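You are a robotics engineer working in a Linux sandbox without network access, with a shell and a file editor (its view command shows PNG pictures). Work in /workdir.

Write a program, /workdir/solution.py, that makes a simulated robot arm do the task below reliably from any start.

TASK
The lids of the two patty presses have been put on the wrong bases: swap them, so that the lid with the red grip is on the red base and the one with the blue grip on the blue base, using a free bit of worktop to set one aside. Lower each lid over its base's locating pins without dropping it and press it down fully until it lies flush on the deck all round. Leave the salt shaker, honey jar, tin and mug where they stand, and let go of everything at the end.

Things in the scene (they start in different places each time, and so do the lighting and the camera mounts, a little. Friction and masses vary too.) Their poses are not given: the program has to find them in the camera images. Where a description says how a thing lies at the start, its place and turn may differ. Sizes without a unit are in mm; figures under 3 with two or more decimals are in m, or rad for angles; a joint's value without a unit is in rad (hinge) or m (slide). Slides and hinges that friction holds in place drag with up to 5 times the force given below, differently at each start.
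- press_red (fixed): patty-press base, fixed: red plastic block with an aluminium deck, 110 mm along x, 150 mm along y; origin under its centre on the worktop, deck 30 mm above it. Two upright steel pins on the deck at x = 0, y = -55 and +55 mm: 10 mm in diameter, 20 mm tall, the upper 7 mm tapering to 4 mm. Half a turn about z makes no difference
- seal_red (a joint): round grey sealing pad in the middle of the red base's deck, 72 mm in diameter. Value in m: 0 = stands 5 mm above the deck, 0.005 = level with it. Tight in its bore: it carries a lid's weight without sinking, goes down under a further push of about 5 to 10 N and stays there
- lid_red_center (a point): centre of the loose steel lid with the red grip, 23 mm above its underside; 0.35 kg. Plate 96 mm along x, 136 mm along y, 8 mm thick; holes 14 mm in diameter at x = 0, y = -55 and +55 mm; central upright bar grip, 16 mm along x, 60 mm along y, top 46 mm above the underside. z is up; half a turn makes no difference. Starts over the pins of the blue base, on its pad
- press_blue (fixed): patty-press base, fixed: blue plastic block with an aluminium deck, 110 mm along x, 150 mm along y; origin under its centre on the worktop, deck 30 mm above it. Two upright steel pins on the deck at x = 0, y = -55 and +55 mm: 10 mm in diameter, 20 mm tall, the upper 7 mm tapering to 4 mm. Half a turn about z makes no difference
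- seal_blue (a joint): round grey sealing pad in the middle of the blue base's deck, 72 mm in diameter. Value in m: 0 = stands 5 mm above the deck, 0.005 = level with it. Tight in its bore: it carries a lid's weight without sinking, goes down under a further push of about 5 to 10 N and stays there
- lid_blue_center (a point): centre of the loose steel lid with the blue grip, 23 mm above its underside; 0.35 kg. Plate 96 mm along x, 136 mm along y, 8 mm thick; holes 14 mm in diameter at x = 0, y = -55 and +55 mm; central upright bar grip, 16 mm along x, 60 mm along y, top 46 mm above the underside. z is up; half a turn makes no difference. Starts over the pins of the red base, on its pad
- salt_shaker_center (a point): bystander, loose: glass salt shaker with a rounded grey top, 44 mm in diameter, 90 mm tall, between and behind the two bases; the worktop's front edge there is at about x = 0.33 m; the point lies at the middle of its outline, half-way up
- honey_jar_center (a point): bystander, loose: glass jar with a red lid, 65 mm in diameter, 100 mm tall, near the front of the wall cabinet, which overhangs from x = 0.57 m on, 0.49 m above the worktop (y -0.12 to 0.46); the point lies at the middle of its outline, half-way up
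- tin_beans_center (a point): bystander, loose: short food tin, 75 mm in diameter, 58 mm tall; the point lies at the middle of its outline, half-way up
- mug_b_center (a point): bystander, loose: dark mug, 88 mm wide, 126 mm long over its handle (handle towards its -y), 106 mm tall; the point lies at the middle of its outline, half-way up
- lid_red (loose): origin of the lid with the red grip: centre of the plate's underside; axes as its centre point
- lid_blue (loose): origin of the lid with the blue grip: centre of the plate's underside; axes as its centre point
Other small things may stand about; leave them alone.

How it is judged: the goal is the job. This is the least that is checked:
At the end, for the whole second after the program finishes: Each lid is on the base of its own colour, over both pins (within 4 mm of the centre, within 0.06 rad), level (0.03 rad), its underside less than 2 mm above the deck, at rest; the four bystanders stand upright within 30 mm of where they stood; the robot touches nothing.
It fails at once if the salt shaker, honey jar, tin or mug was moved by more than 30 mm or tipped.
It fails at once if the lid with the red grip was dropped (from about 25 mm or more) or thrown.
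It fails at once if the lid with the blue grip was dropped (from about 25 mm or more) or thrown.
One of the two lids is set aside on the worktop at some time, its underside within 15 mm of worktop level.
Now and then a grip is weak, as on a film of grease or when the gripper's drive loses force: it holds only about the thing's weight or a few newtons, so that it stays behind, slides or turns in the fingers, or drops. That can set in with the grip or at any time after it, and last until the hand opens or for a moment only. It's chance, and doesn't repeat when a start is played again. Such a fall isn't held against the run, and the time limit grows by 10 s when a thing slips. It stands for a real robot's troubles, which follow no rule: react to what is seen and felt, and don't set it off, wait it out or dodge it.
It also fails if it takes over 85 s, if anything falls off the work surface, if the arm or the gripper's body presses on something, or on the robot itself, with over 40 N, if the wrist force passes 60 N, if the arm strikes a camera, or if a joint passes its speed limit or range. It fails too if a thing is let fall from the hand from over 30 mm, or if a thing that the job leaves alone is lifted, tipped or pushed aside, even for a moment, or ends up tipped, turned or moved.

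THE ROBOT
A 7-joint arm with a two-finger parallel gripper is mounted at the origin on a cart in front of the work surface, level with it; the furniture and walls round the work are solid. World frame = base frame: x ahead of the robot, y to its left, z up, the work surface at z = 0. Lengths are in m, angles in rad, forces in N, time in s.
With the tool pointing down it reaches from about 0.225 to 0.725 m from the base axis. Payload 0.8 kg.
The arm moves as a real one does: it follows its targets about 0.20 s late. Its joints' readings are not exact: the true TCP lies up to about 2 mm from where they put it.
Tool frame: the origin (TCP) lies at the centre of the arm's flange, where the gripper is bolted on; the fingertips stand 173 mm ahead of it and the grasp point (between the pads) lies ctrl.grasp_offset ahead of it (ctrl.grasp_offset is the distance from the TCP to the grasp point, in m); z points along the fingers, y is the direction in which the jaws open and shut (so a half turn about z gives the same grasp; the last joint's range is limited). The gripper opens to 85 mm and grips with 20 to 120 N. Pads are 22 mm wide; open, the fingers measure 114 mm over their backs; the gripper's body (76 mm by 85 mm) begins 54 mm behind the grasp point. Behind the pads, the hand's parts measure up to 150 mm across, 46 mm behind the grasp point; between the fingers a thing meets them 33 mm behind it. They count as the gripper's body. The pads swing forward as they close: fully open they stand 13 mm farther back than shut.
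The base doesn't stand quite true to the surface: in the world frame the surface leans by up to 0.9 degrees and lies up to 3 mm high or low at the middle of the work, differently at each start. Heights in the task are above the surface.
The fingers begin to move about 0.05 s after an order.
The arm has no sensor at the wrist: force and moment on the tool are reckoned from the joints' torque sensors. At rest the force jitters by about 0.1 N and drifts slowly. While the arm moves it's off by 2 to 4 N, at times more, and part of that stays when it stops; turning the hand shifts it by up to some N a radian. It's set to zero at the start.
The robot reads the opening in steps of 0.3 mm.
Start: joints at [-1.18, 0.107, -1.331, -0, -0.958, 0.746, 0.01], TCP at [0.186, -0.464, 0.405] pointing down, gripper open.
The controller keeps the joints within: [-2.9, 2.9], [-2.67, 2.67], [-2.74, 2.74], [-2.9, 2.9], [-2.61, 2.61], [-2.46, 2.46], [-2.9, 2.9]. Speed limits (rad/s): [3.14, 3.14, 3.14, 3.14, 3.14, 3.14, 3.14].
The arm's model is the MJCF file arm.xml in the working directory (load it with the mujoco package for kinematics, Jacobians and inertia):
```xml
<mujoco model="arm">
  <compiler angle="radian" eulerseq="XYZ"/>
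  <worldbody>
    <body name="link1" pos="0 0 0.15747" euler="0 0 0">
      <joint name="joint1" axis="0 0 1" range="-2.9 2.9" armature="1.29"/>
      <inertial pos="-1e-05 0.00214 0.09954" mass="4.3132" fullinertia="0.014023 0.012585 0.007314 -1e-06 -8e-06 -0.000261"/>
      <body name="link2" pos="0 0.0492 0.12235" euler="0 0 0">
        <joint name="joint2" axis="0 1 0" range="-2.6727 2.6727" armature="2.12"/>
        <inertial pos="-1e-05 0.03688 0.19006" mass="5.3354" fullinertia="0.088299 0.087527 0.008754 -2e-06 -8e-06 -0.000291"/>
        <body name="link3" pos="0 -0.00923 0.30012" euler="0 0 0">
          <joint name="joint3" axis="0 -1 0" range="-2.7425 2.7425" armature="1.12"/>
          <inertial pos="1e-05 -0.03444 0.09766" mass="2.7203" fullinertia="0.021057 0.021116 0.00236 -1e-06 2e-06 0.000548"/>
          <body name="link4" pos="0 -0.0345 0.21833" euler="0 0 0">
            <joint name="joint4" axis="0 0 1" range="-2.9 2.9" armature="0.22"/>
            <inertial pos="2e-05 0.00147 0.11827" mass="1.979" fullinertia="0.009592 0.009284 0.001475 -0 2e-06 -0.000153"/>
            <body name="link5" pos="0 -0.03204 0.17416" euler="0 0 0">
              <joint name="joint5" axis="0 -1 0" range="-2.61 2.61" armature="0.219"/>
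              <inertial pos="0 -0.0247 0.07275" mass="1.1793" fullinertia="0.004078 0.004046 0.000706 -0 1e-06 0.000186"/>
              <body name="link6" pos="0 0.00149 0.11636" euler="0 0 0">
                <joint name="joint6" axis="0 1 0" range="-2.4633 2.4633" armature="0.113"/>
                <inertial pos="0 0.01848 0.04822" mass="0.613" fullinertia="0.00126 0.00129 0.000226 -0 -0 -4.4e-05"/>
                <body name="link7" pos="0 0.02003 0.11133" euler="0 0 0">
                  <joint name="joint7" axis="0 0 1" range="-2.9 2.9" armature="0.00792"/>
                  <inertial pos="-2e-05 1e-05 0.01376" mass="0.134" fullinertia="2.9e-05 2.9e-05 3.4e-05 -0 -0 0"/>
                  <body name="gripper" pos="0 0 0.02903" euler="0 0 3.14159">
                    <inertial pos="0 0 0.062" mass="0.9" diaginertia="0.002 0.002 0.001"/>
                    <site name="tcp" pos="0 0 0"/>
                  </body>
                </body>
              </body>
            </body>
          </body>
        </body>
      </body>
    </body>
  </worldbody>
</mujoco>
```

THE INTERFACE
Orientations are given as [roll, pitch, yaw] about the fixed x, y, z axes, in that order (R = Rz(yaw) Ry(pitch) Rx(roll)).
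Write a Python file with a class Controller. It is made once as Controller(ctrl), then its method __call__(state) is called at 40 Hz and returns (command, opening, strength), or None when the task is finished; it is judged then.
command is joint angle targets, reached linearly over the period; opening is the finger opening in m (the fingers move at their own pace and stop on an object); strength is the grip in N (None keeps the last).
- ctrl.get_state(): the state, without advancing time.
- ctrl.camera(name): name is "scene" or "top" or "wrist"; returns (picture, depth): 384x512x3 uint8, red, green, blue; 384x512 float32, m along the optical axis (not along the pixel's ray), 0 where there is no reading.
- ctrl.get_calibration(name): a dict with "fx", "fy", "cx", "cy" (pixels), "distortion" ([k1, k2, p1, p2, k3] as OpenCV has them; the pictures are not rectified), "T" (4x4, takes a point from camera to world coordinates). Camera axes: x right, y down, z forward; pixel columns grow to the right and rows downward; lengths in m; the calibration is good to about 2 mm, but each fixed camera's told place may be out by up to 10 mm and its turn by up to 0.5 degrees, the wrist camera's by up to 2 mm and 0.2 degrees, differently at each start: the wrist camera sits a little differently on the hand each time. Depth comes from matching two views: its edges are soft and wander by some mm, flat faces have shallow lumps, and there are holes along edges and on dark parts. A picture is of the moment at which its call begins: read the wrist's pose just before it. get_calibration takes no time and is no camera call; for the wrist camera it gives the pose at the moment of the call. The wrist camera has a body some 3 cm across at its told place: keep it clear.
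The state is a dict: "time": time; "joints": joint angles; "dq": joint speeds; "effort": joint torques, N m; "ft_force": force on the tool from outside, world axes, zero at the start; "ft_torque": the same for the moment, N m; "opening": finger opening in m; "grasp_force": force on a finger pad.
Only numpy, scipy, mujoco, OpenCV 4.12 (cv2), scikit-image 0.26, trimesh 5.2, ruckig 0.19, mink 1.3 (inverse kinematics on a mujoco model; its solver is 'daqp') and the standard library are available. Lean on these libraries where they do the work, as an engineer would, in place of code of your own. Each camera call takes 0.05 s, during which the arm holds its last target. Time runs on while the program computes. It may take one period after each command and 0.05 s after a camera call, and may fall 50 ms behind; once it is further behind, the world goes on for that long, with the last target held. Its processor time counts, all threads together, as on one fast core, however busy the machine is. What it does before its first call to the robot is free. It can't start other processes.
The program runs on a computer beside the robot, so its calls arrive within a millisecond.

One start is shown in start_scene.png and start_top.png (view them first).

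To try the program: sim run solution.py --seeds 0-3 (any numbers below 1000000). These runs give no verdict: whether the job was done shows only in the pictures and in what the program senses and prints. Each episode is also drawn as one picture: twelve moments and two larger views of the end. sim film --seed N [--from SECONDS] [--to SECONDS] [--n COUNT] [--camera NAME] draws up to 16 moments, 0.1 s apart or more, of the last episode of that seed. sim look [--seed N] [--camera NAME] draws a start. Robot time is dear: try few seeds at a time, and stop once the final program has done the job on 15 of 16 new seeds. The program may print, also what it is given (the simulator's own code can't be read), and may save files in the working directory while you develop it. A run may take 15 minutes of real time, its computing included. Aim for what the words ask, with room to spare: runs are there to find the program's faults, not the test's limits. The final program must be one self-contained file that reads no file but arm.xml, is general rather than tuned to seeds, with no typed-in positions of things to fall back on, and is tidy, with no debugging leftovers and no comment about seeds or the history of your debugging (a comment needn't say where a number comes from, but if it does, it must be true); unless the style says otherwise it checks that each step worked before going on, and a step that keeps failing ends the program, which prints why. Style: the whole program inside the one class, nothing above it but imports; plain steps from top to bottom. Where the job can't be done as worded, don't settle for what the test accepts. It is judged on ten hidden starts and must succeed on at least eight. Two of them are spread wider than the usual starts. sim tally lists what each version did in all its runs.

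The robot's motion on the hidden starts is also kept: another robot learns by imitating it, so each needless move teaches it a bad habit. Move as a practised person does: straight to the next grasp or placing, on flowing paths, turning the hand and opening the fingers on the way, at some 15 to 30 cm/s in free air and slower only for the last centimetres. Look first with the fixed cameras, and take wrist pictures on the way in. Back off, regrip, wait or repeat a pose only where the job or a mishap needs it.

View /workdir/start_scene.png

View /workdir/start_top.png

```bash
cd /workdir; ls -la; cat arm.xml | head -5; sim --help; sim run --help; nproc; python -V
```

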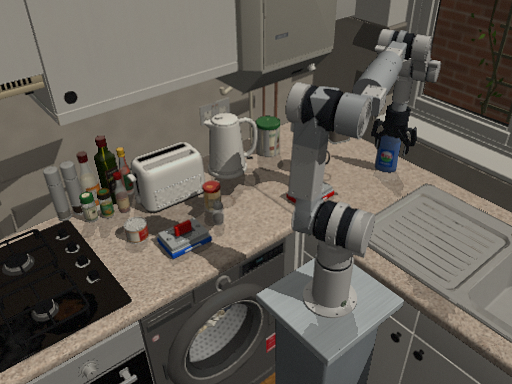

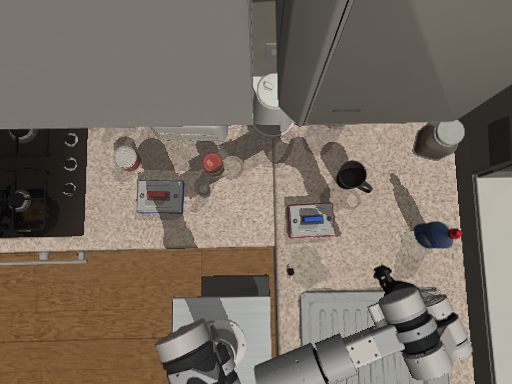

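```text
total 612
drwxr-xr-x  3 agent agent   4096 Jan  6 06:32 .
drwxr-xr-x 23 root  root    4096 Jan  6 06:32 ..
-rw-r--r--  1 agent agent   2404 Jan  1  1970 arm.xml
drwxr-xr-x  2 agent agent   4096 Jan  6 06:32 pics
-rw-r--r--  1 agent agent 333128 Jan  1  1970 start_scene.png
-rw-r--r--  1 agent agent 273131 Jan  1  1970 start_top.png
<mujoco model="arm">
  <compiler angle="radian" eulerseq="XYZ"/>
  <worldbody>
    <body name="link1" pos="0 0 0.15747" euler="0 0 0">
      <joint name="joint1" axis="0 0 1" range="-2.9 2.9" armature="1.29"/>
usage: sim [-h] {run,look,film,tally} ...

positional arguments:
  {run,look,film,tally}

options:
  -h, --help            show this help message and exit
usage: sim run [-h] [--seeds SEEDS] [--film] program

positional arguments:
  program

options:
  -h, --help     show this help message and exit
  --seeds SEEDS
  --film
4
Python 3.13.15
```

```bash
cd /workdir; mkdir -p dev data; cat > dev/cap.py <<'E'
import numpy as np, pickle, time, os
class Controller:
    def __init__(s, ctrl):
        d={}
        for n in ("scene","top","wrist"):
            d[n]=(ctrl.get_calibration(n),)+tuple(ctrl.camera(n))
        d['state']=ctrl.get_state()
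        print(ctrl.grasp_offset, d['state'])
        for n in ("scene","top","wrist"): print(n,d[n][0])
        k=len(os.listdir('/workdir/data'))
        pickle.dump(d,open('/workdir/data/cap_%d.pkl'%time.time_ns(),'wb'))
    def __call__(s,st): return None
E
time sim run dev/cap.py --seeds 0-7 | head -90; ls data pics; sim look --help
```

```text
seed 0: ran (1.45 s)
  peaks (forces smoothed over 0.04 s; joint_speed as a share of its limit): {'wrist_N': 0.24, 'joint_speed': 0.0}
  printed:
    0.1547 {'time': 0.15, 'joints': array([-1.17997671e+00,  1.15834691e-01, -1.33062542e+00,  1.29032258e-03,
           -9.61490228e-01,  7.46301823e-01,  1.01153104e-02]), 'dq': array([-5.24921500e-04,  1.03221131e-03,  2.59680871e-05, -3.42350261e-04,
            1.90368901e-03, -2.22094609e-03,  7.56632599e-04]), 'effort': array([-1.52860428e-01, -2.50023069e+01,  2.44384599e+01, -8.54478720e-01,
            1.90100707e+00,  1.79616034e-01,  2.37727225e-02]), 'ft_force': array([ 0.17134583, -0.15073031, -0.10944219]), 'ft_torque': array([-0.03708225, -0.03839662, -0.00406071]), 'grasp_force': 0.0, 'opening': 0.085284}
    scene {'fx': 481.8429104838306, 'fy': 481.8429104838306, 'cx': 267.81819443331034, 'cy': 191.8531792336202, 'distortion': array([-0.02930963,  0.        ,  0.        ,  0.        ,  0.        ]), 'T': array([[-0.65216262, -0.44069007,  0.61682752, -0.61158901],
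           [-0.75751254,  0.41028704, -0.50777879,  0.72434856],
           [-0.02930327, -0.79840892, -0.60140212,  1.08860653],
           [ 0.        ,  0.        ,  0.        ,  1.        ]])}
    top {'fx': 409.1975336928134, 'fy': 409.1975336928134, 'cx': 255.7878642944478, 'cy': 199.56152500752117, 'distortion': array([0.03564616, 0.        , 0.        , 0.        , 0.        ]), 'T': array([[-1.91263867e-04, -9.93253154e-01,  1.15966099e-01,
             3.32264221e-01],
           [-9.99977276e-01,  9.71441030e-04,  6.67115092e-03,
            -1.20848656e-01],
           [-6.73879592e-03, -1.15962187e-01, -9.93230769e-01,
             1.37544181e+00],
           [ 0.00000000e+00,  0.00000000e+00,  0.00000000e+00,
             1.00000000e+00]])}
    wrist {'fx': 270.17773246363294, 'fy': 270.17773246363294, 'cx': 253.0748927880821, 'cy': 191.46381031988668, 'distortion': array([-0.00846863,  0.        ,  0.        ,  0.        ,  0.        ]), 'T': array([[-9.27950742e-01, -3.55468337e-01, -1.12025360e-01,
             2.23700881e-01],
           [-3.72701984e-01,  8.84387870e-01,  2.80982786e-01,
            -5.30050934e-01],
           [-8.06613643e-04,  3.02490259e-01, -9.53152135e-01,
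             3.69117419e-01],
           [ 0.00000000e+00,  0.00000000e+00,  0.00000000e+00,
             1.00000000e+00]])}
seed 1: ran (1.45 s)
  peaks (forces smoothed over 0.04 s; joint_speed as a share of its limit): {'wrist_N': 0.21, 'joint_speed': 0.0}
  printed:
    0.1547 {'time': 0.15, 'joints': array([-1.18014419e+00,  1.15847426e-01, -1.33062962e+00,  1.19374836e-03,
           -9.61465942e-01,  7.46246646e-01,  1.01306290e-02]), 'dq': array([-3.86319474e-04,  1.27934978e-03,  6.18226888e-04,  1.40767969e-03,
            9.61182357e-04, -2.07280165e-04, -5.82696876e-05]), 'effort': array([ 4.01377127e-01, -2.50850499e+01,  2.45153076e+01, -6.36534611e-01,
            1.96777027e+00,  5.00239489e-02, -2.19351590e-02]), 'ft_force': array([-0.03807934, -0.10453495, -0.03443478]), 'ft_torque': array([-0.00395842,  0.00613481, -0.01838239]), 'grasp_force': 0.0, 'opening': 0.085284}
    scene {'fx': 481.8429104838306, 'fy': 481.8429104838306, 'cx': 267.81819443331034, 'cy': 191.8531792336202, 'distortion': array([-0.02930963,  0.        ,  0.        ,  0.        ,  0.        ]), 'T': array([[-0.62358944, -0.47027794,  0.62447968, -0.5805127 ],
           [-0.78174957,  0.37313304, -0.49963922,  0.75384851],
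           [ 0.0019553 , -0.79975646, -0.6003214 ,  1.08964307],
           [ 0.        ,  0.        ,  0.        ,  1.        ]])}
    top {'fx': 409.1975336928134, 'fy': 409.1975336928134, 'cx': 255.7878642944478, 'cy': 199.56152500752117, 'distortion': array([0.03564616, 0.        , 0.        , 0.        , 0.        ]), 'T': array([[-0.019059  , -0.99663482,  0.07972317,  0.34369802],
           [-0.99981294,  0.01873556, -0.00480325, -0.11742461],
           [ 0.00329343, -0.0797998 , -0.99680547,  1.36653734],
           [ 0.        ,  0.        ,  0.        ,  1.        ]])}
    wrist {'fx': 270.17773246363294, 'fy': 270.17773246363294, 'cx': 253.0748927880821, 'cy': 191.46381031988668, 'distortion': array([-0.00846863,  0.        ,  0.        ,  0.        ,  0.        ]), 'T': array([[-9.28041906e-01, -3.55220472e-01, -1.12056405e-01,
             2.23552745e-01],
           [-3.72475171e-01,  8.84495160e-01,  2.80945828e-01,
            -5.30131745e-01],
           [-6.84361632e-04,  3.02467731e-01, -9.53159380e-01,
             3.69099662e-01],
           [ 0.00000000e+00,  0.00000000e+00,  0.00000000e+00,
             1.00000000e+00]])}
seed 2: ran (1.45 s)
  peaks (forces smoothed over 0.04 s; joint_speed as a share of its limit): {'wrist_N': 0.24, 'joint_speed': 0.0}
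  printed:
    0.1547 {'time': 0.15, 'joints': array([-1.17990832e+00,  1.15801472e-01, -1.33063343e+00,  1.22162662e-03,
           -9.61493277e-01,  7.46309185e-01,  1.00821115e-02]), 'dq': array([-1.89923401e-04,  1.48802456e-03, -2.51324975e-04,  4.92086415e-04,
            2.04396709e-03, -1.69065058e-03,  6.29696395e-05]), 'effort': array([ -0.04863471, -25.15598513,  24.56109106,  -0.74116644,
             1.95648137,   0.07763907,   0.06909565]), 'ft_force': array([-0.20062578, -0.36488988, -0.30562942]), 'ft_torque': array([ 0.02090048, -0.03033737,  0.02449915]), 'grasp_force': 0.0, 'opening': 0.085284}
    scene {'fx': 481.8429104838306, 'fy': 481.8429104838306, 'cx': 267.81819443331034, 'cy': 191.8531792336202, 'distortion': array([-0.02930963,  0.        ,  0.        ,  0.        ,  0.        ]), 'T': array([[-0.62816057, -0.46165349,  0.62633087, -0.62068762],
           [-0.77800246,  0.38429639, -0.49701957,  0.72502864],
           [-0.01124587, -0.79949505, -0.60056739,  1.08857622],
           [ 0.        ,  0.        ,  0.        ,  1.        ]])}
    top {'fx': 409.1975336928134, 'fy': 409.1975336928134, 'cx': 255.7878642944478, 'cy': 199.56152500752117, 'distortion': array([0.03564616, 0.        , 0.        , 0.        , 0.        ]), 'T': array([[-0.02988029, -0.99263597,  0.11739252,  0.31282596],
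           [-0.99939669,  0.031749  ,  0.01408047, -0.14253079],
           [-0.01770388, -0.11690097, -0.99298577,  1.39721401],
           [ 0.        ,  0.        ,  0.        ,  1.        ]])}
    wrist {'fx': 270.17773246363294, 'fy': 270.17773246363294, 'cx': 253.0748927880821, 'cy': 191.46381031988668, 'distortion': array([-0.00846863,  0.        ,  0.        ,  0.        ,  0.        ]), 'T': array([[-9.27933152e-01, -3.55500734e-01, -1.12068251e-01,
             2.23717597e-01],
           [-3.72745864e-01,  8.84380906e-01,  2.80946497e-01,
            -5.30047015e-01],
           [-7.65664585e-04,  3.02472546e-01, -9.53157790e-01,
             3.69125906e-01],
           [ 0.00000000e+00,  0.00000000e+00,  0.00000000e+00,
             1.00000000e+00]])}
seed 3: ran (1.45 s)
  peaks (forces smoothed over 0.04 s; joint_speed as a share of its limit): {'wrist_N': 0.27, 'joint_speed': 0.0}
  printed:
    0.1547 {'time': 0.15, 'joints': array([-1.17978419e+00,  1.15918259e-01, -1.33061018e+00,  1.20897648e-03,
           -9.61423819e-01,  7.46187735e-01,  1.00937644e-02]), 'dq': array([-8.12196266e-05,  1.20844976e-03, -7.43705069e-05,  2.53243416e-04,
            2.84563035e-03, -1.15097756e-03,  2.01745168e-04]), 'effort': array([-5.16493980e-02, -2.54201200e+01,  2.45729773e+01, -6.17518446e-01,
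            2.05037759e+00,  7.71091754e-02,  1.25928691e-02]), 'ft_force': array([-0.52252172, -0.14604697, -0.28699519]), 'ft_torque': array([-0.00536595,  0.04206035, -0.02403036]), 'grasp_force': 0.0, 'opening': 0.085284}
    scene {'fx': 481.8429104838306, 'fy': 481.8429104838306, 'cx': 267.81819443331034, 'cy': 191.8531792336202, 'distortion': array([-0.02930963,  0.        ,  0.        ,  0.        ,  0.        ]), 'T': array([[-0.61283757, -0.46490092,  0.63898141, -0.62304826],
           [-0.79017213,  0.35273134, -0.50120714,  0.74424333],
           [ 0.00762289, -0.81206387, -0.58351878,  1.07288064],
           [ 0.        ,  0.        ,  0.        ,  1.        ]])}
    top {'fx': 409.1975336928134, 'fy': 409.1975336928134, 'cx': 255.7878642944478, 'cy': 199.56152500752117, 'distortion': array([0.03564616, 0.        , 0.        , 0.        , 0.        ]), 'T': array([[-0.01225005, -0.9933686 ,  0.11431866,  0.31060056],
           [-0.99990643,  0.0128656 ,  0.0046482 , -0.13416402],
           [-0.00608815, -0.11425102, -0.99343326,  1.38774004],
           [ 0.        ,  0.        ,  0.        ,  1.        ]])}
    wrist {'fx': 270.17773246363294, 'fy': 270.17773246363294, 'cx': 253.0748927880821, 'cy': 191.46381031988668, 'distortion': array([-0.00846863,  0.        ,  0.        ,  0.        ,  0.        ]), 'T': array([[-9.27894157e-01, -3.55595708e-01, -1.12089817e-01,
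             2.23788112e-01],
data:
cap_1799217199849344645.pkl
cap_1799217199893735624.pkl
cap_1799217199961803958.pkl
cap_1799217200043400255.pkl

pics:
usage: sim look [-h] [--seed SEED] [--camera CAMERA]

options:
  -h, --help       show this help message and exit
  --seed SEED
  --camera CAMERA

real	0m16.473s
user	0m0.036s
sys	0m0.012s
```

```bash
cd /workdir; sed -i '/print(/d' dev/cap.py; sim run dev/cap.py --seeds 4-15 | grep -c ran; ls data pics; cat > dev/mont.py <<'E'
import pickle,glob,cv2,numpy as np
fs=sorted(glob.glob('data/cap*'))
ims=[pickle.load(open(f,'rb'))['top'][1][90:300,60:460] for f in fs]
while len(ims)%4: ims.append(ims[0]*0)
cv2.imwrite('m.png',np.vstack([np.hstack(ims[i:i+4]) for i in range(0,len(ims),4)])[...,::-1])
d=pickle.load(open(fs[0],'rb'))
a=cv2.resize(d['top'][1][110:290,90:400],None,fx=4,fy=4,interpolation=cv2.INTER_CUBIC)[...,::-1]
z=d['top'][2][110:290,90:400]
K=d['top'][0];v,u=np.mgrid[110:290,90:400];P=np.dstack([(u-K['cx'])/K['fx']*z,(v-K['cy'])/K['fy']*z,z])@K['T'][:3,:3].T+K['T'][:3,3]
b=cv2.applyColorMap(np.clip((P[...,2]+.02)/.14*255,0,255).astype('u1'),cv2.COLORMAP_TURBO);b[z==0]=0
cv2.imwrite('m2.png',np.vstack([a,cv2.resize(b,None,fx=4,fy=4,interpolation=0)]))
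cv2.imwrite('m3.png',d['wrist'][1][...,::-1])
E
python dev/mont.py
```

View /workdir/m.png

View /workdir/m2.png

View /workdir/m3.png

```text
12
data:
cap_1799217199849344645.pkl
cap_1799217199893735624.pkl
cap_1799217199961803958.pkl
cap_1799217200043400255.pkl
cap_1799217210442724921.pkl
cap_1799217210511903185.pkl
cap_1799217210809438406.pkl
cap_1799217210839617382.pkl
cap_1799217218931999669.pkl
cap_1799217218953001337.pkl
cap_1799217218965698987.pkl
cap_1799217219036702828.pkl
cap_1799217230435994759.pkl
cap_1799217230482939804.pkl
cap_1799217231096606836.pkl
cap_1799217232425585788.pkl
cap_1799217244097731955.pkl
cap_1799217244273817761.pkl
cap_1799217244983349547.pkl
cap_1799217249989815681.pkl

pics:
```

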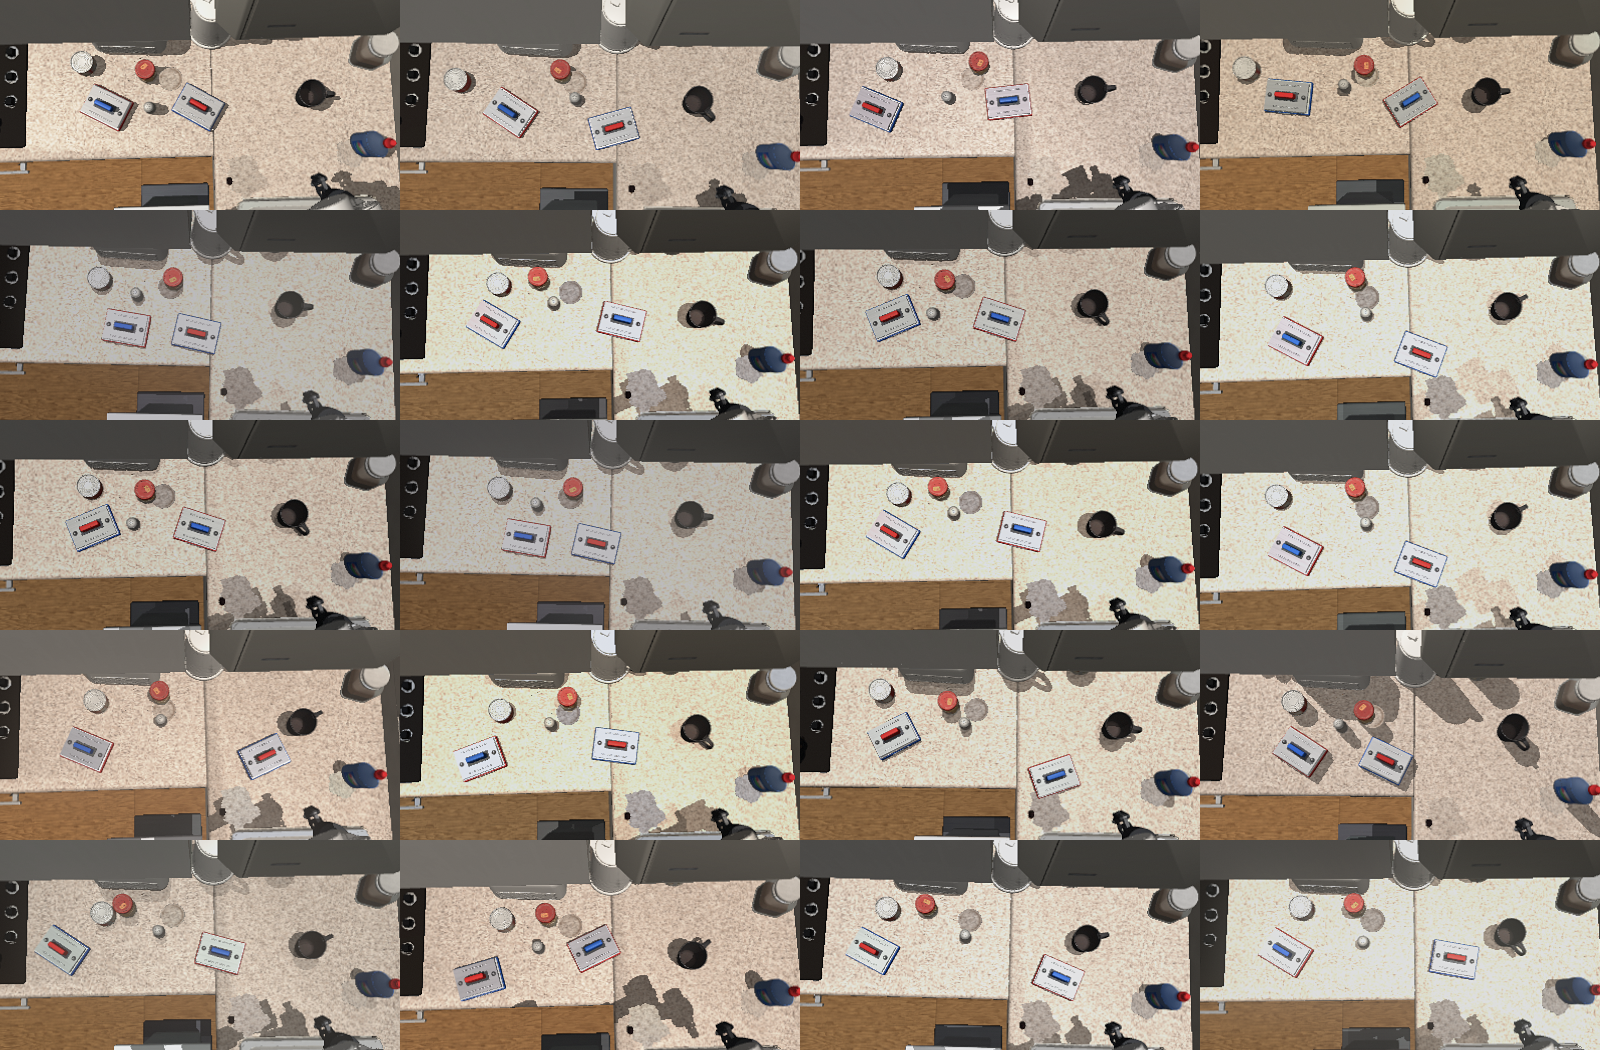

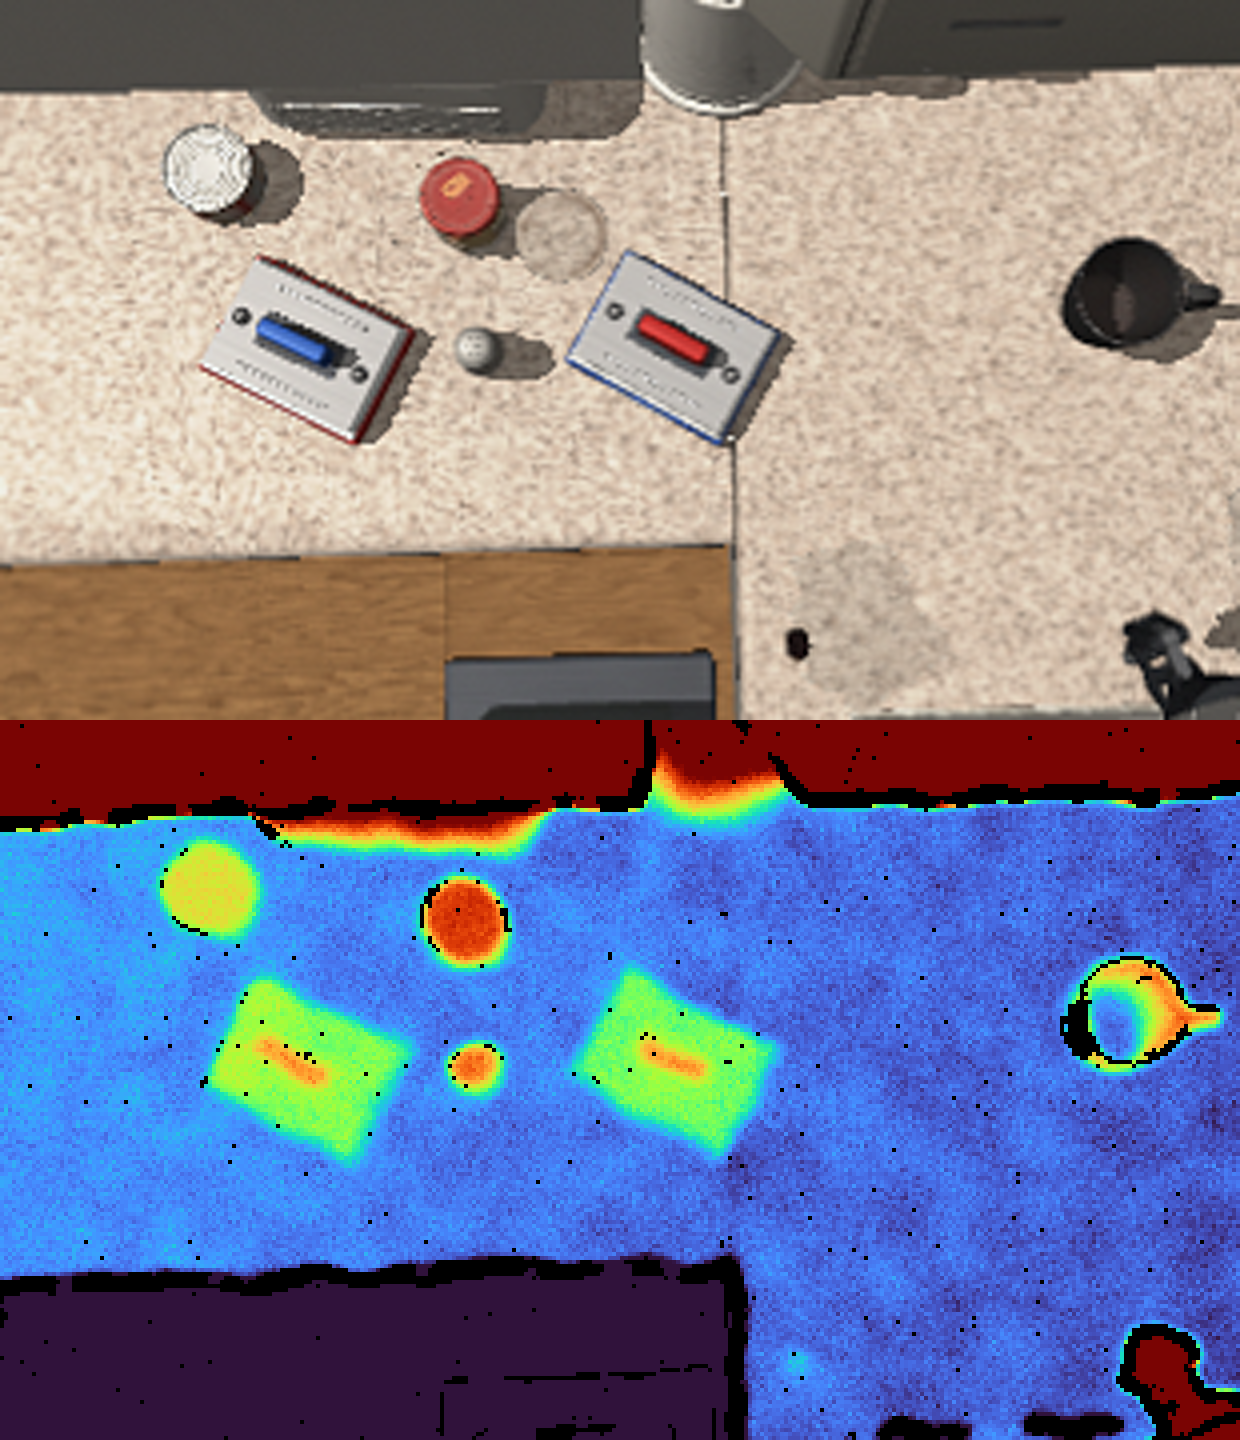

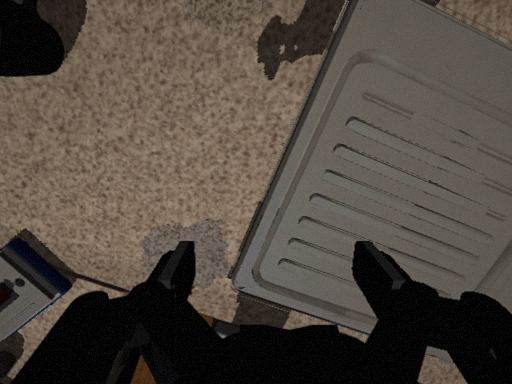

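```bash
cd /workdir; cat > dev/top.py <<'E'
import pickle,glob,cv2,numpy as np
def cloud(K,z):
    v,u=np.mgrid[:384,:512]
    M=np.array([[K['fx'],0,K['cx']],[0,K['fy'],K['cy']],[0,0,1]])
    r=cv2.undistortPoints(np.dstack([u,v]).reshape(-1,1,2).astype('f4'),M,K['distortion']).reshape(384,512,2)
    return (np.dstack([r,np.ones((384,512))])*z[...,None])@K['T'][:3,:3].T+K['T'][:3,3]
if __name__=='__main__':
  out=[]
  for f in sorted(glob.glob('data/cap*')):
    d=pickle.load(open(f,'rb'));K,im,z=d['top'];P=cloud(K,z)
    m=(z>0)&(abs(P[...,2])<.03)&(np.hypot(P[...,0],P[...,1])<.7)&(np.hypot(P[...,0],P[...,1])>.28)
    Q=P[m];A=np.c_[Q[:,:2],np.ones(len(Q))];k=np.ones(len(Q),bool)
    for t in (.015,.008,.005,.004):
        c=np.linalg.lstsq(A[k],Q[k,2],rcond=None)[0];k=abs(A@c-Q[:,2])<t
    H=P[...,2]-P[...,:2]@c[:2]-c[2]
    hsv=cv2.cvtColor(im,cv2.COLOR_RGB2HSV)
    print(c.round(4),end=' ')
    I=im.astype(float)
    for nm,mm in (('r',(I[...,0]>1.5*I[...,1:].max(2))),('b',(I[...,2]>1.5*I[...,0])&(I[...,2]>1.2*I[...,1]))):
        mm&=(z>0)&(H>.055)&(H<.095)
        n,l=cv2.connectedComponents(mm.astype('u1'))
        for i in range(1,n):
            q=P[l==i]
            if len(q)<30 or q[0,0]<.2: continue
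            w,V=np.linalg.eigh(np.cov(q[:,:2].T));print(nm,len(q),q.mean(0).round(3),np.sqrt(12*w).round(3),round(np.arctan(V[0,1]/V[1,1]),2),np.median(I[l==i],0),end=' | ')
    print()
    b=cv2.applyColorMap(np.clip((cv2.medianBlur(H.astype('f4'),3)+.01)/.03*255,0,255).astype('u1'),cv2.COLORMAP_TURBO);b[z==0]=0
    out.append(b[110:350,50:470])
  cv2.imwrite('m.png',np.vstack([np.hstack(out[i:i+3]) for i in range(0,9,3)]))
E
python dev/top.py
```

View /workdir/m.png

```text
[ 0.0044  0.0136 -0.0003] r 113 [0.608 0.041 0.087] [0.067 0.072] 1.48 [177.  79.  71.] | r 103 [ 0.485 -0.132  0.071] [0.019 0.059] 0.5 [187.  49.  45.] | b 93 [0.494 0.179 0.075] [0.015 0.066] 0.51 [ 64. 104. 191.] | b 43 [ 0.363 -0.638  0.068] [0.009 0.03 ] -1.45 [54. 67. 94.] | 
[-0.0027  0.0098  0.0102] r 146 [0.607 0.002 0.094] [0.064 0.069] 1.36 [165.5  76.   70. ] | r 110 [ 0.43  -0.17   0.081] [0.018 0.061] -0.26 [191.5  53.   50. ] | b 96 [0.481 0.17  0.082] [0.016 0.061] 0.59 [ 49.5  92.5 174.5] | b 58 [ 0.358 -0.636  0.077] [0.009 0.033] -1.11 [47. 60. 83.] | 
[ 0.0112 -0.0004 -0.0003] r 97 [ 0.615 -0.071  0.091] [0.065 0.075] 1.2 [156.  70.  66.] | r 87 [0.474 0.276 0.074] [0.015 0.063] 0.43 [196.  53.  50.] | b 101 [ 0.494 -0.168  0.076] [0.019 0.058] -0.12 [ 54.  90. 169.] | b 54 [ 0.354 -0.643  0.078] [0.013 0.036] -1.21 [33. 43. 60.] | 
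[-0.0146  0.0059  0.0057] r 104 [ 0.589 -0.024  0.081] [0.068 0.072] -0.36 [162.  75.  66.] | r 115 [0.501 0.23  0.068] [0.018 0.062] 0.14 [204.  50.  47.] | b 94 [ 0.48  -0.171  0.068] [0.015 0.06 ] -0.54 [ 53.   98.  176.5] | b 40 [ 0.352 -0.627  0.069] [0.009 0.035] -1.11 [32. 40. 53.] | 
[-0.0088 -0.0015  0.0069] r 99 [ 0.598 -0.056  0.086] [0.064 0.068] 0.79 [170.  89.  84.] | r 71 [ 0.421 -0.137  0.073] [0.013 0.056] 0.24 [181.  78.  74.] | b 87 [0.435 0.101 0.076] [0.015 0.058] 0.13 [ 73. 104. 181.] | 
[-0.0019  0.0136 -0.003 ] r 121 [0.621 0.055 0.081] [0.062 0.072] 1.32 [203.  93.  84.] | r 100 [0.474 0.219 0.069] [0.016 0.065] 0.57 [211.   57.   53.5] | b 107 [ 0.473 -0.214  0.065] [0.02 0.06] 0.23 [ 59. 104. 200.] | b 39 [ 0.352 -0.639  0.061] [0.006 0.031] -1.16 [25. 32. 43.] | 
[ 0.0141  0.0135 -0.0041] r 127 [0.584 0.009 0.091] [0.059 0.068] 0.73 [166.  76.  70.] | r 129 [0.474 0.187 0.077] [0.022 0.062] -0.35 [193.  50.  46.] | b 101 [ 0.467 -0.159  0.073] [0.017 0.057] 0.36 [ 50.  92. 184.] | b 49 [ 0.362 -0.641  0.07 ] [0.013 0.032] -1.17 [24. 30. 43.] | 
[-0.0141 -0.0012  0.0062] r 106 [ 0.62  -0.009  0.083] [0.068 0.072] -1.26 [193.   88.5  80.5] | r 105 [ 0.376 -0.208  0.074] [0.017 0.06 ] 0.41 [214.  65.  61.] | b 101 [0.434 0.199 0.069] [0.017 0.064] 0.47 [ 61. 116. 212.] | b 55 [ 0.344 -0.631  0.076] [0.005 0.03 ] -1.36 [29. 37. 53.] | 
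[ 0.0141  0.0135 -0.0041] r 127 [0.584 0.009 0.091] [0.059 0.068] 0.73 [166.  76.  70.] | r 129 [0.474 0.187 0.077] [0.022 0.062] -0.35 [193.  50.  46.] | b 101 [ 0.467 -0.159  0.073] [0.017 0.057] 0.36 [ 50.  92. 184.] | b 49 [ 0.362 -0.641  0.07 ] [0.013 0.032] -1.17 [24. 30. 43.] | 
[-0.0088 -0.0015  0.0069] r 99 [ 0.598 -0.056  0.086] [0.064 0.068] 0.79 [170.  89.  84.] | r 71 [ 0.421 -0.137  0.073] [0.013 0.056] 0.24 [181.  78.  74.] | b 87 [0.435 0.101 0.076] [0.015 0.058] 0.13 [ 73. 104. 181.] | 
[-0.0019  0.0136 -0.003 ] r 121 [0.621 0.055 0.081] [0.062 0.072] 1.32 [203.  93.  84.] | r 100 [0.474 0.219 0.069] [0.016 0.065] 0.57 [211.   57.   53.5] | b 107 [ 0.473 -0.214  0.065] [0.02 0.06] 0.23 [ 59. 104. 200.] | b 39 [ 0.352 -0.639  0.061] [0.006 0.031] -1.16 [25. 32. 43.] | 
[-0.0141 -0.0012  0.0062] r 106 [ 0.62  -0.009  0.083] [0.068 0.072] -1.26 [193.   88.5  80.5] | r 105 [ 0.376 -0.208  0.074] [0.017 0.06 ] 0.41 [214.  65.  61.] | b 101 [0.434 0.199 0.069] [0.017 0.064] 0.47 [ 61. 116. 212.] | b 55 [ 0.344 -0.631  0.076] [0.005 0.03 ] -1.36 [29. 37. 53.] | 
[-0.0132  0.0142  0.0074] r 47 [ 0.629 -0.006  0.084] [0.021 0.06 ] 1.51 [171.  86.  79.] | r 48 [ 0.624 -0.042  0.083] [0.031 0.079] 1.53 [163.   84.   76.5] | r 96 [ 0.409 -0.369  0.069] [0.016 0.063] -0.41 [201.5  69.   65. ] | b 85 [0.451 0.226 0.075] [0.014 0.06 ] 0.46 [ 74. 104. 177.] | b 31 [ 0.355 -0.637  0.068] [0.007 0.029] -1.36 [41. 50. 66.] | 
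[-0.0057 -0.0003  0.0063] r 120 [ 0.614 -0.048  0.087] [0.066 0.068] 0.82 [198.  90.  80.] | r 99 [ 0.461 -0.202  0.073] [0.017 0.06 ] 0.2 [212.  61.  56.] | b 98 [0.43  0.251 0.074] [0.014 0.061] -0.35 [ 56.  101.5 182. ] | b 49 [ 0.351 -0.64   0.077] [0.005 0.037] -1.45 [30. 37. 52.] | 
[-0.0105 -0.0062  0.0055] r 111 [0.602 0.048 0.086] [0.055 0.076] 1.15 [186.  86.  79.] | r 122 [0.495 0.238 0.069] [0.019 0.06 ] -0.44 [188.5  49.   46. ] | b 103 [ 0.364 -0.297  0.077] [0.017 0.062] -0.32 [ 61. 103. 191.] | b 45 [ 0.364 -0.634  0.082] [0.005 0.03 ] -1.45 [30. 39. 52.] | 
[-0.0016 -0.0044 -0.004 ] r 119 [ 0.57  -0.012  0.08 ] [0.062 0.075] 0.87 [164.  78.  72.] | r 105 [ 0.415 -0.088  0.066] [0.018 0.059] 0.5 [186.  48.  46.] | b 106 [0.44  0.193 0.065] [0.016 0.063] 0.54 [ 51.   99.5 198. ] | b 82 [ 0.324 -0.643  0.07 ] [0.022 0.087] 1.26 [39.  57.  89.5] | 
[-0.0037  0.0068  0.0073] r 152 [0.613 0.115 0.093] [0.057 0.071] 0.74 [163.  83.  77.] | r 111 [0.477 0.328 0.079] [0.019 0.063] 0.58 [190.  63.  59.] | b 87 [ 0.456 -0.192  0.078] [0.016 0.058] 0.27 [ 80. 114. 188.] | 
[ 0.004  -0.0065 -0.0019] r 98 [0.599 0.049 0.084] [0.059 0.075] 1.32 [166.   76.   68.5] | r 123 [0.401 0.272 0.068] [0.021 0.059] -0.27 [201.  49.  47.] | b 115 [ 0.495 -0.106  0.071] [0.019 0.061] -0.47 [ 51.  93. 178.] | b 46 [ 0.357 -0.632  0.078] [0.007 0.033] -1.24 [32. 41. 55.] | 
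[ 0.0132 -0.0019 -0.0122] r 34 [0.624 0.09  0.08 ] [0.019 0.048] 1.21 [188.5  85.5  80.5] | r 66 [0.597 0.116 0.079] [0.024 0.064] 0.43 [177.5  79.5  73. ] | r 95 [0.465 0.289 0.064] [0.016 0.064] 0.45 [204.  53.  51.] | b 95 [ 0.389 -0.337  0.063] [0.017 0.06 ] 0.43 [ 67. 117. 207.] | b 60 [ 0.351 -0.633  0.07 ] [0.009 0.037] 1.52 [28. 37. 52.] | 
[-0.0023  0.0163  0.0064] r 127 [0.617 0.017 0.088] [0.066 0.073] 1.45 [203. 105.  96.] | r 82 [ 0.443 -0.306  0.071] [0.015 0.057] 0.23 [215.   98.   91.5] | b 84 [0.469 0.249 0.083] [0.015 0.059] 0.55 [ 91. 131. 218.] |
```

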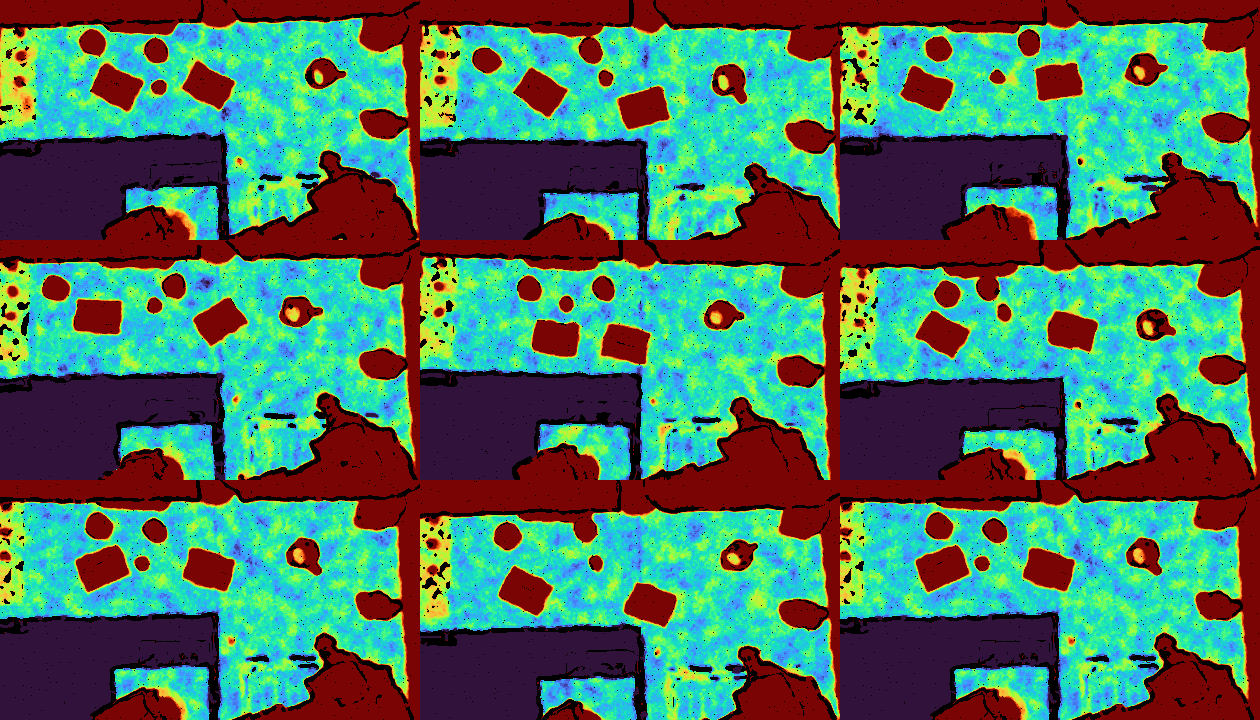

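```bash
cd /workdir; cat > dev/exp1.py <<'E'
import numpy as np, cv2, mujoco, mink, ruckig, pickle, time
from scipy.spatial.transform import Rotation as Rot
def cloud(K,z):
    v,u=np.mgrid[:384,:512]
    M=np.array([[K['fx'],0,K['cx']],[0,K['fy'],K['cy']],[0,0,1]])
    r=cv2.undistortPoints(np.dstack([u,v]).reshape(-1,1,2).astype('f4'),M,K['distortion']).reshape(384,512,2)
    return (np.dstack([r,np.ones((384,512))])*z[...,None])@K['T'][:3,:3].T+K['T'][:3,3]
class Controller:
    def __init__(s,ctrl):
        s.c=ctrl; s.m=mujoco.MjModel.from_xml_path('arm.xml'); s.cfg=mink.Configuration(s.m); s.meas=mink.Configuration(s.m)
        s.ft=mink.FrameTask('tcp','site',1,1); s.pt=mink.PostureTask(s.m,np.array([0,0,0,0,1,1,0])*2e-3+1e-5)
        s.st=ctrl.get_state(); s.q0=s.st['joints'].copy(); s.cfg.update(s.q0); s.pt.set_target(s.q0)
        s.strokes=[]; s.base=s.fk(s.q0); s.goal=s.base.copy(); s.open=.085; s.str=60; s.log=[]; s.pics=[]; s.tag=''
        s.g=s.run()
    def fk(s,q):
        s.meas.update(q); T=s.meas.get_transform_frame_to_world('tcp','site').as_matrix()
        R=T[:3,:3]; p=T[:3,3]+R[:,2]*s.c.grasp_offset
        # lid-like frame: x = jaws, z up
        L=np.c_[R[:,1],R[:,0],-R[:,2]]
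        return np.r_[p,Rot.from_matrix(L).as_euler('ZYX')]
    def ik(s,p):
        L=Rot.from_euler('ZYX',p[3:]).as_matrix(); R=np.c_[L[:,1],L[:,0],-L[:,2]]
        s.ft.set_target(mink.SE3.from_rotation_and_translation(mink.SO3.from_matrix(R),p[:3]-R[:,2]*s.c.grasp_offset))
        for i in range(2):
            s.cfg.integrate_inplace(mink.solve_ik(s.cfg,[s.ft,s.pt],1,'daqp',damping=1e-6),1)
        return s.cfg.q
    def go(s,goal,v):
        d=np.array(goal)-s.goal; s.goal=np.array(goal,float); L=max(np.linalg.norm(d[:3]),.2*abs(d[3:]).max(),1e-6)
        i=ruckig.InputParameter(1); i.target_position=[L]; i.max_velocity=[v]; i.max_acceleration=[.8]; i.max_jerk=[5]
        tr=ruckig.Trajectory(1); ruckig.Ruckig(1).calculate(i,tr); s.strokes.append([0,tr,d/L])
    def tick(s):
        p=s.goal.copy()
        for k in s.strokes:
            k[0]+=.025; p-=k[2]*(k[1].at_time(k[1].duration)[0][0]-k[1].at_time(min(k[0],k[1].duration))[0][0])
        s.strokes=[k for k in s.strokes if k[0]<k[1].duration]; s.p=p
        t=time.process_time(); q=s.ik(p)
        s.log.append(dict(s.st,cmd=p,q=q,pose=s.fk(s.st['joints']),tag=s.tag,cpu=time.process_time()-t))
        return q,s.open,s.str
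    def wait(s,t=0):
        while s.strokes: yield s.tick()
        for i in range(int(t*40)): yield s.tick()
    def pic(s,tag):
        st=s.c.get_state(); K=s.c.get_calibration('wrist'); s.pics.append((tag,K,*s.c.camera('wrist'),s.fk(st['joints']),st))
    def grip(s,K,im,z,col,lo,hi):
        P=cloud(K,z);I=im.astype(float)
        mm=(I[...,0]>1.7*I[...,1:].max(2)) if col=='r' else (I[...,2]>1.7*I[...,0])&(I[...,2]>1.2*I[...,1])
        mm&=(z>0)&(P[...,2]>lo)&(P[...,2]<hi)&(I.max(2)>30)
        n,l=cv2.connectedComponents(mm.astype('u1'));best=None
        for i in range(1,n):
            q=P[l==i]
            if len(q)<50 or q[0,0]<.2 or q[0,1]<-.5: continue
            w,V=np.linalg.eigh(np.cov(q[:,:2].T));e=np.abs(np.sqrt(12*w)-[.016,.06]).sum()
            if best is None or e<best[0]: best=(e,np.r_[q.mean(0),np.arctan(-V[0,1]/V[1,1])])
        return best[1]
    def run(s):
        K=s.c.get_calibration('top'); im,z=s.c.camera('top')
        G=sorted([(s.grip(K,im,z,c,.055,.1),c) for c in 'rb'],key=lambda g:g[0][1])
        print(s.goal,G)
        y0=np.round(s.goal[3]/np.pi)*np.pi
        for g,c in G:
            s.tag='hover'
            s.go([g[0],g[1],.19,y0+g[3],0,0],.25); s.open=.05
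            while s.strokes and s.strokes[0][1].duration-s.strokes[0][0]>.4: yield s.tick()
            s.pic('moving')
            yield from s.wait(.5); s.pic('h190')
            s.go([g[0],g[1],.14,y0+g[3],0,0],.25); yield from s.wait(.5); s.pic('h140')
            w=s.grip(*s.pics[-1][1:4],c,.072,.1); print(g,w)
            s.go([w[0],w[1],.14,y0+w[3],0,0],.25); yield from s.wait()
            zz=w[2]-.012
            s.go([w[0],w[1],zz,y0+w[3],0,0],.15); yield from s.wait(.4); s.pic('low')
            s.tag='close'; s.open=0; yield from s.wait(.8); s.pic('closed')
            s.tag='lift'; s.go(s.goal+[0,0,.035,0,0,0],.1); yield from s.wait(.5); s.pic('held')
            s.tag='down'; s.go(s.goal-[0,0,.031,0,0,0],.05); yield from s.wait(.4)
            s.tag='press'; f0=s.st['ft_force'][2]; s.go(s.goal-[0,0,.016,0,0,0],.005)
            while s.strokes and s.st['ft_force'][2]-f0<40: yield s.tick()
            s.goal=s.p; s.strokes=[]; yield from s.wait(.6); s.pic('pressed')
            s.tag='open'; s.open=.05; yield from s.wait(.5)
            s.go([w[0],w[1],.19,y0+w[3],0,0],.25); yield from s.wait(.3); s.pic('after')
        pickle.dump((s.log,s.pics),open('/workdir/data/e1_%d.pkl'%time.time_ns(),'wb'))
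    def __call__(s,st):
        s.st=st; return next(s.g,None)
E
sim run dev/exp1.py --seeds 0-1; ls pics data | grep -v cap_
```

```text
seed 0: ran (30.41 s, 0.08 s of it while the program computed)
  peaks (forces smoothed over 0.04 s; joint_speed as a share of its limit): {'wrist_N': 24.45, 'joint_speed': 0.37}
  printed:
    [ 1.85611347e-01 -4.62434429e-01  2.45089778e-01 -2.76073905e+00
      1.14527676e-03 -1.27796492e-02] [(array([ 0.42945051, -0.16907885,  0.07860817,  0.26840039]), 'r'), (array([ 0.48036491,  0.17046644,  0.08147052, -0.55403278]), 'b')]
    [ 0.42945051 -0.16907885  0.07860817  0.26840039] [ 0.42424408 -0.17276251  0.08254889  0.28350176]
    [ 0.48036491  0.17046644  0.08147052 -0.55403278] [ 0.47097431  0.1699044   0.08496734 -0.57356031]
seed 1: ran (31.22 s, 0.15 s of it while the program computed)
  peaks (forces smoothed over 0.04 s; joint_speed as a share of its limit): {'wrist_N': 37.04, 'joint_speed': 0.29}
  printed:
    [ 1.85500893e-01 -4.62468726e-01  2.45045952e-01 -2.76085389e+00
      1.04090470e-03 -1.28715525e-02] [(array([ 0.4786505 , -0.17064476,  0.06907973,  0.58605085]), 'b'), (array([ 0.49967777,  0.23217395,  0.06779908, -0.14574542]), 'r')]
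    [ 0.4786505  -0.17064476  0.06907973  0.58605085] [ 0.48828986 -0.18662873  0.08063654  0.53865074]
    [ 0.49967777  0.23217395  0.06779908 -0.14574542] [ 0.5077765   0.21540226  0.08017207 -0.1016465 ]
seed 0 drawn, picture: /workdir/pics/film_22_0.png
seed 1 drawn, picture: /workdir/pics/film_22_1.png
2 run
data:
e1_1799217476691664555.pkl
e1_1799217477973890276.pkl

pics:
film_22_0.png
film_22_1.png
```

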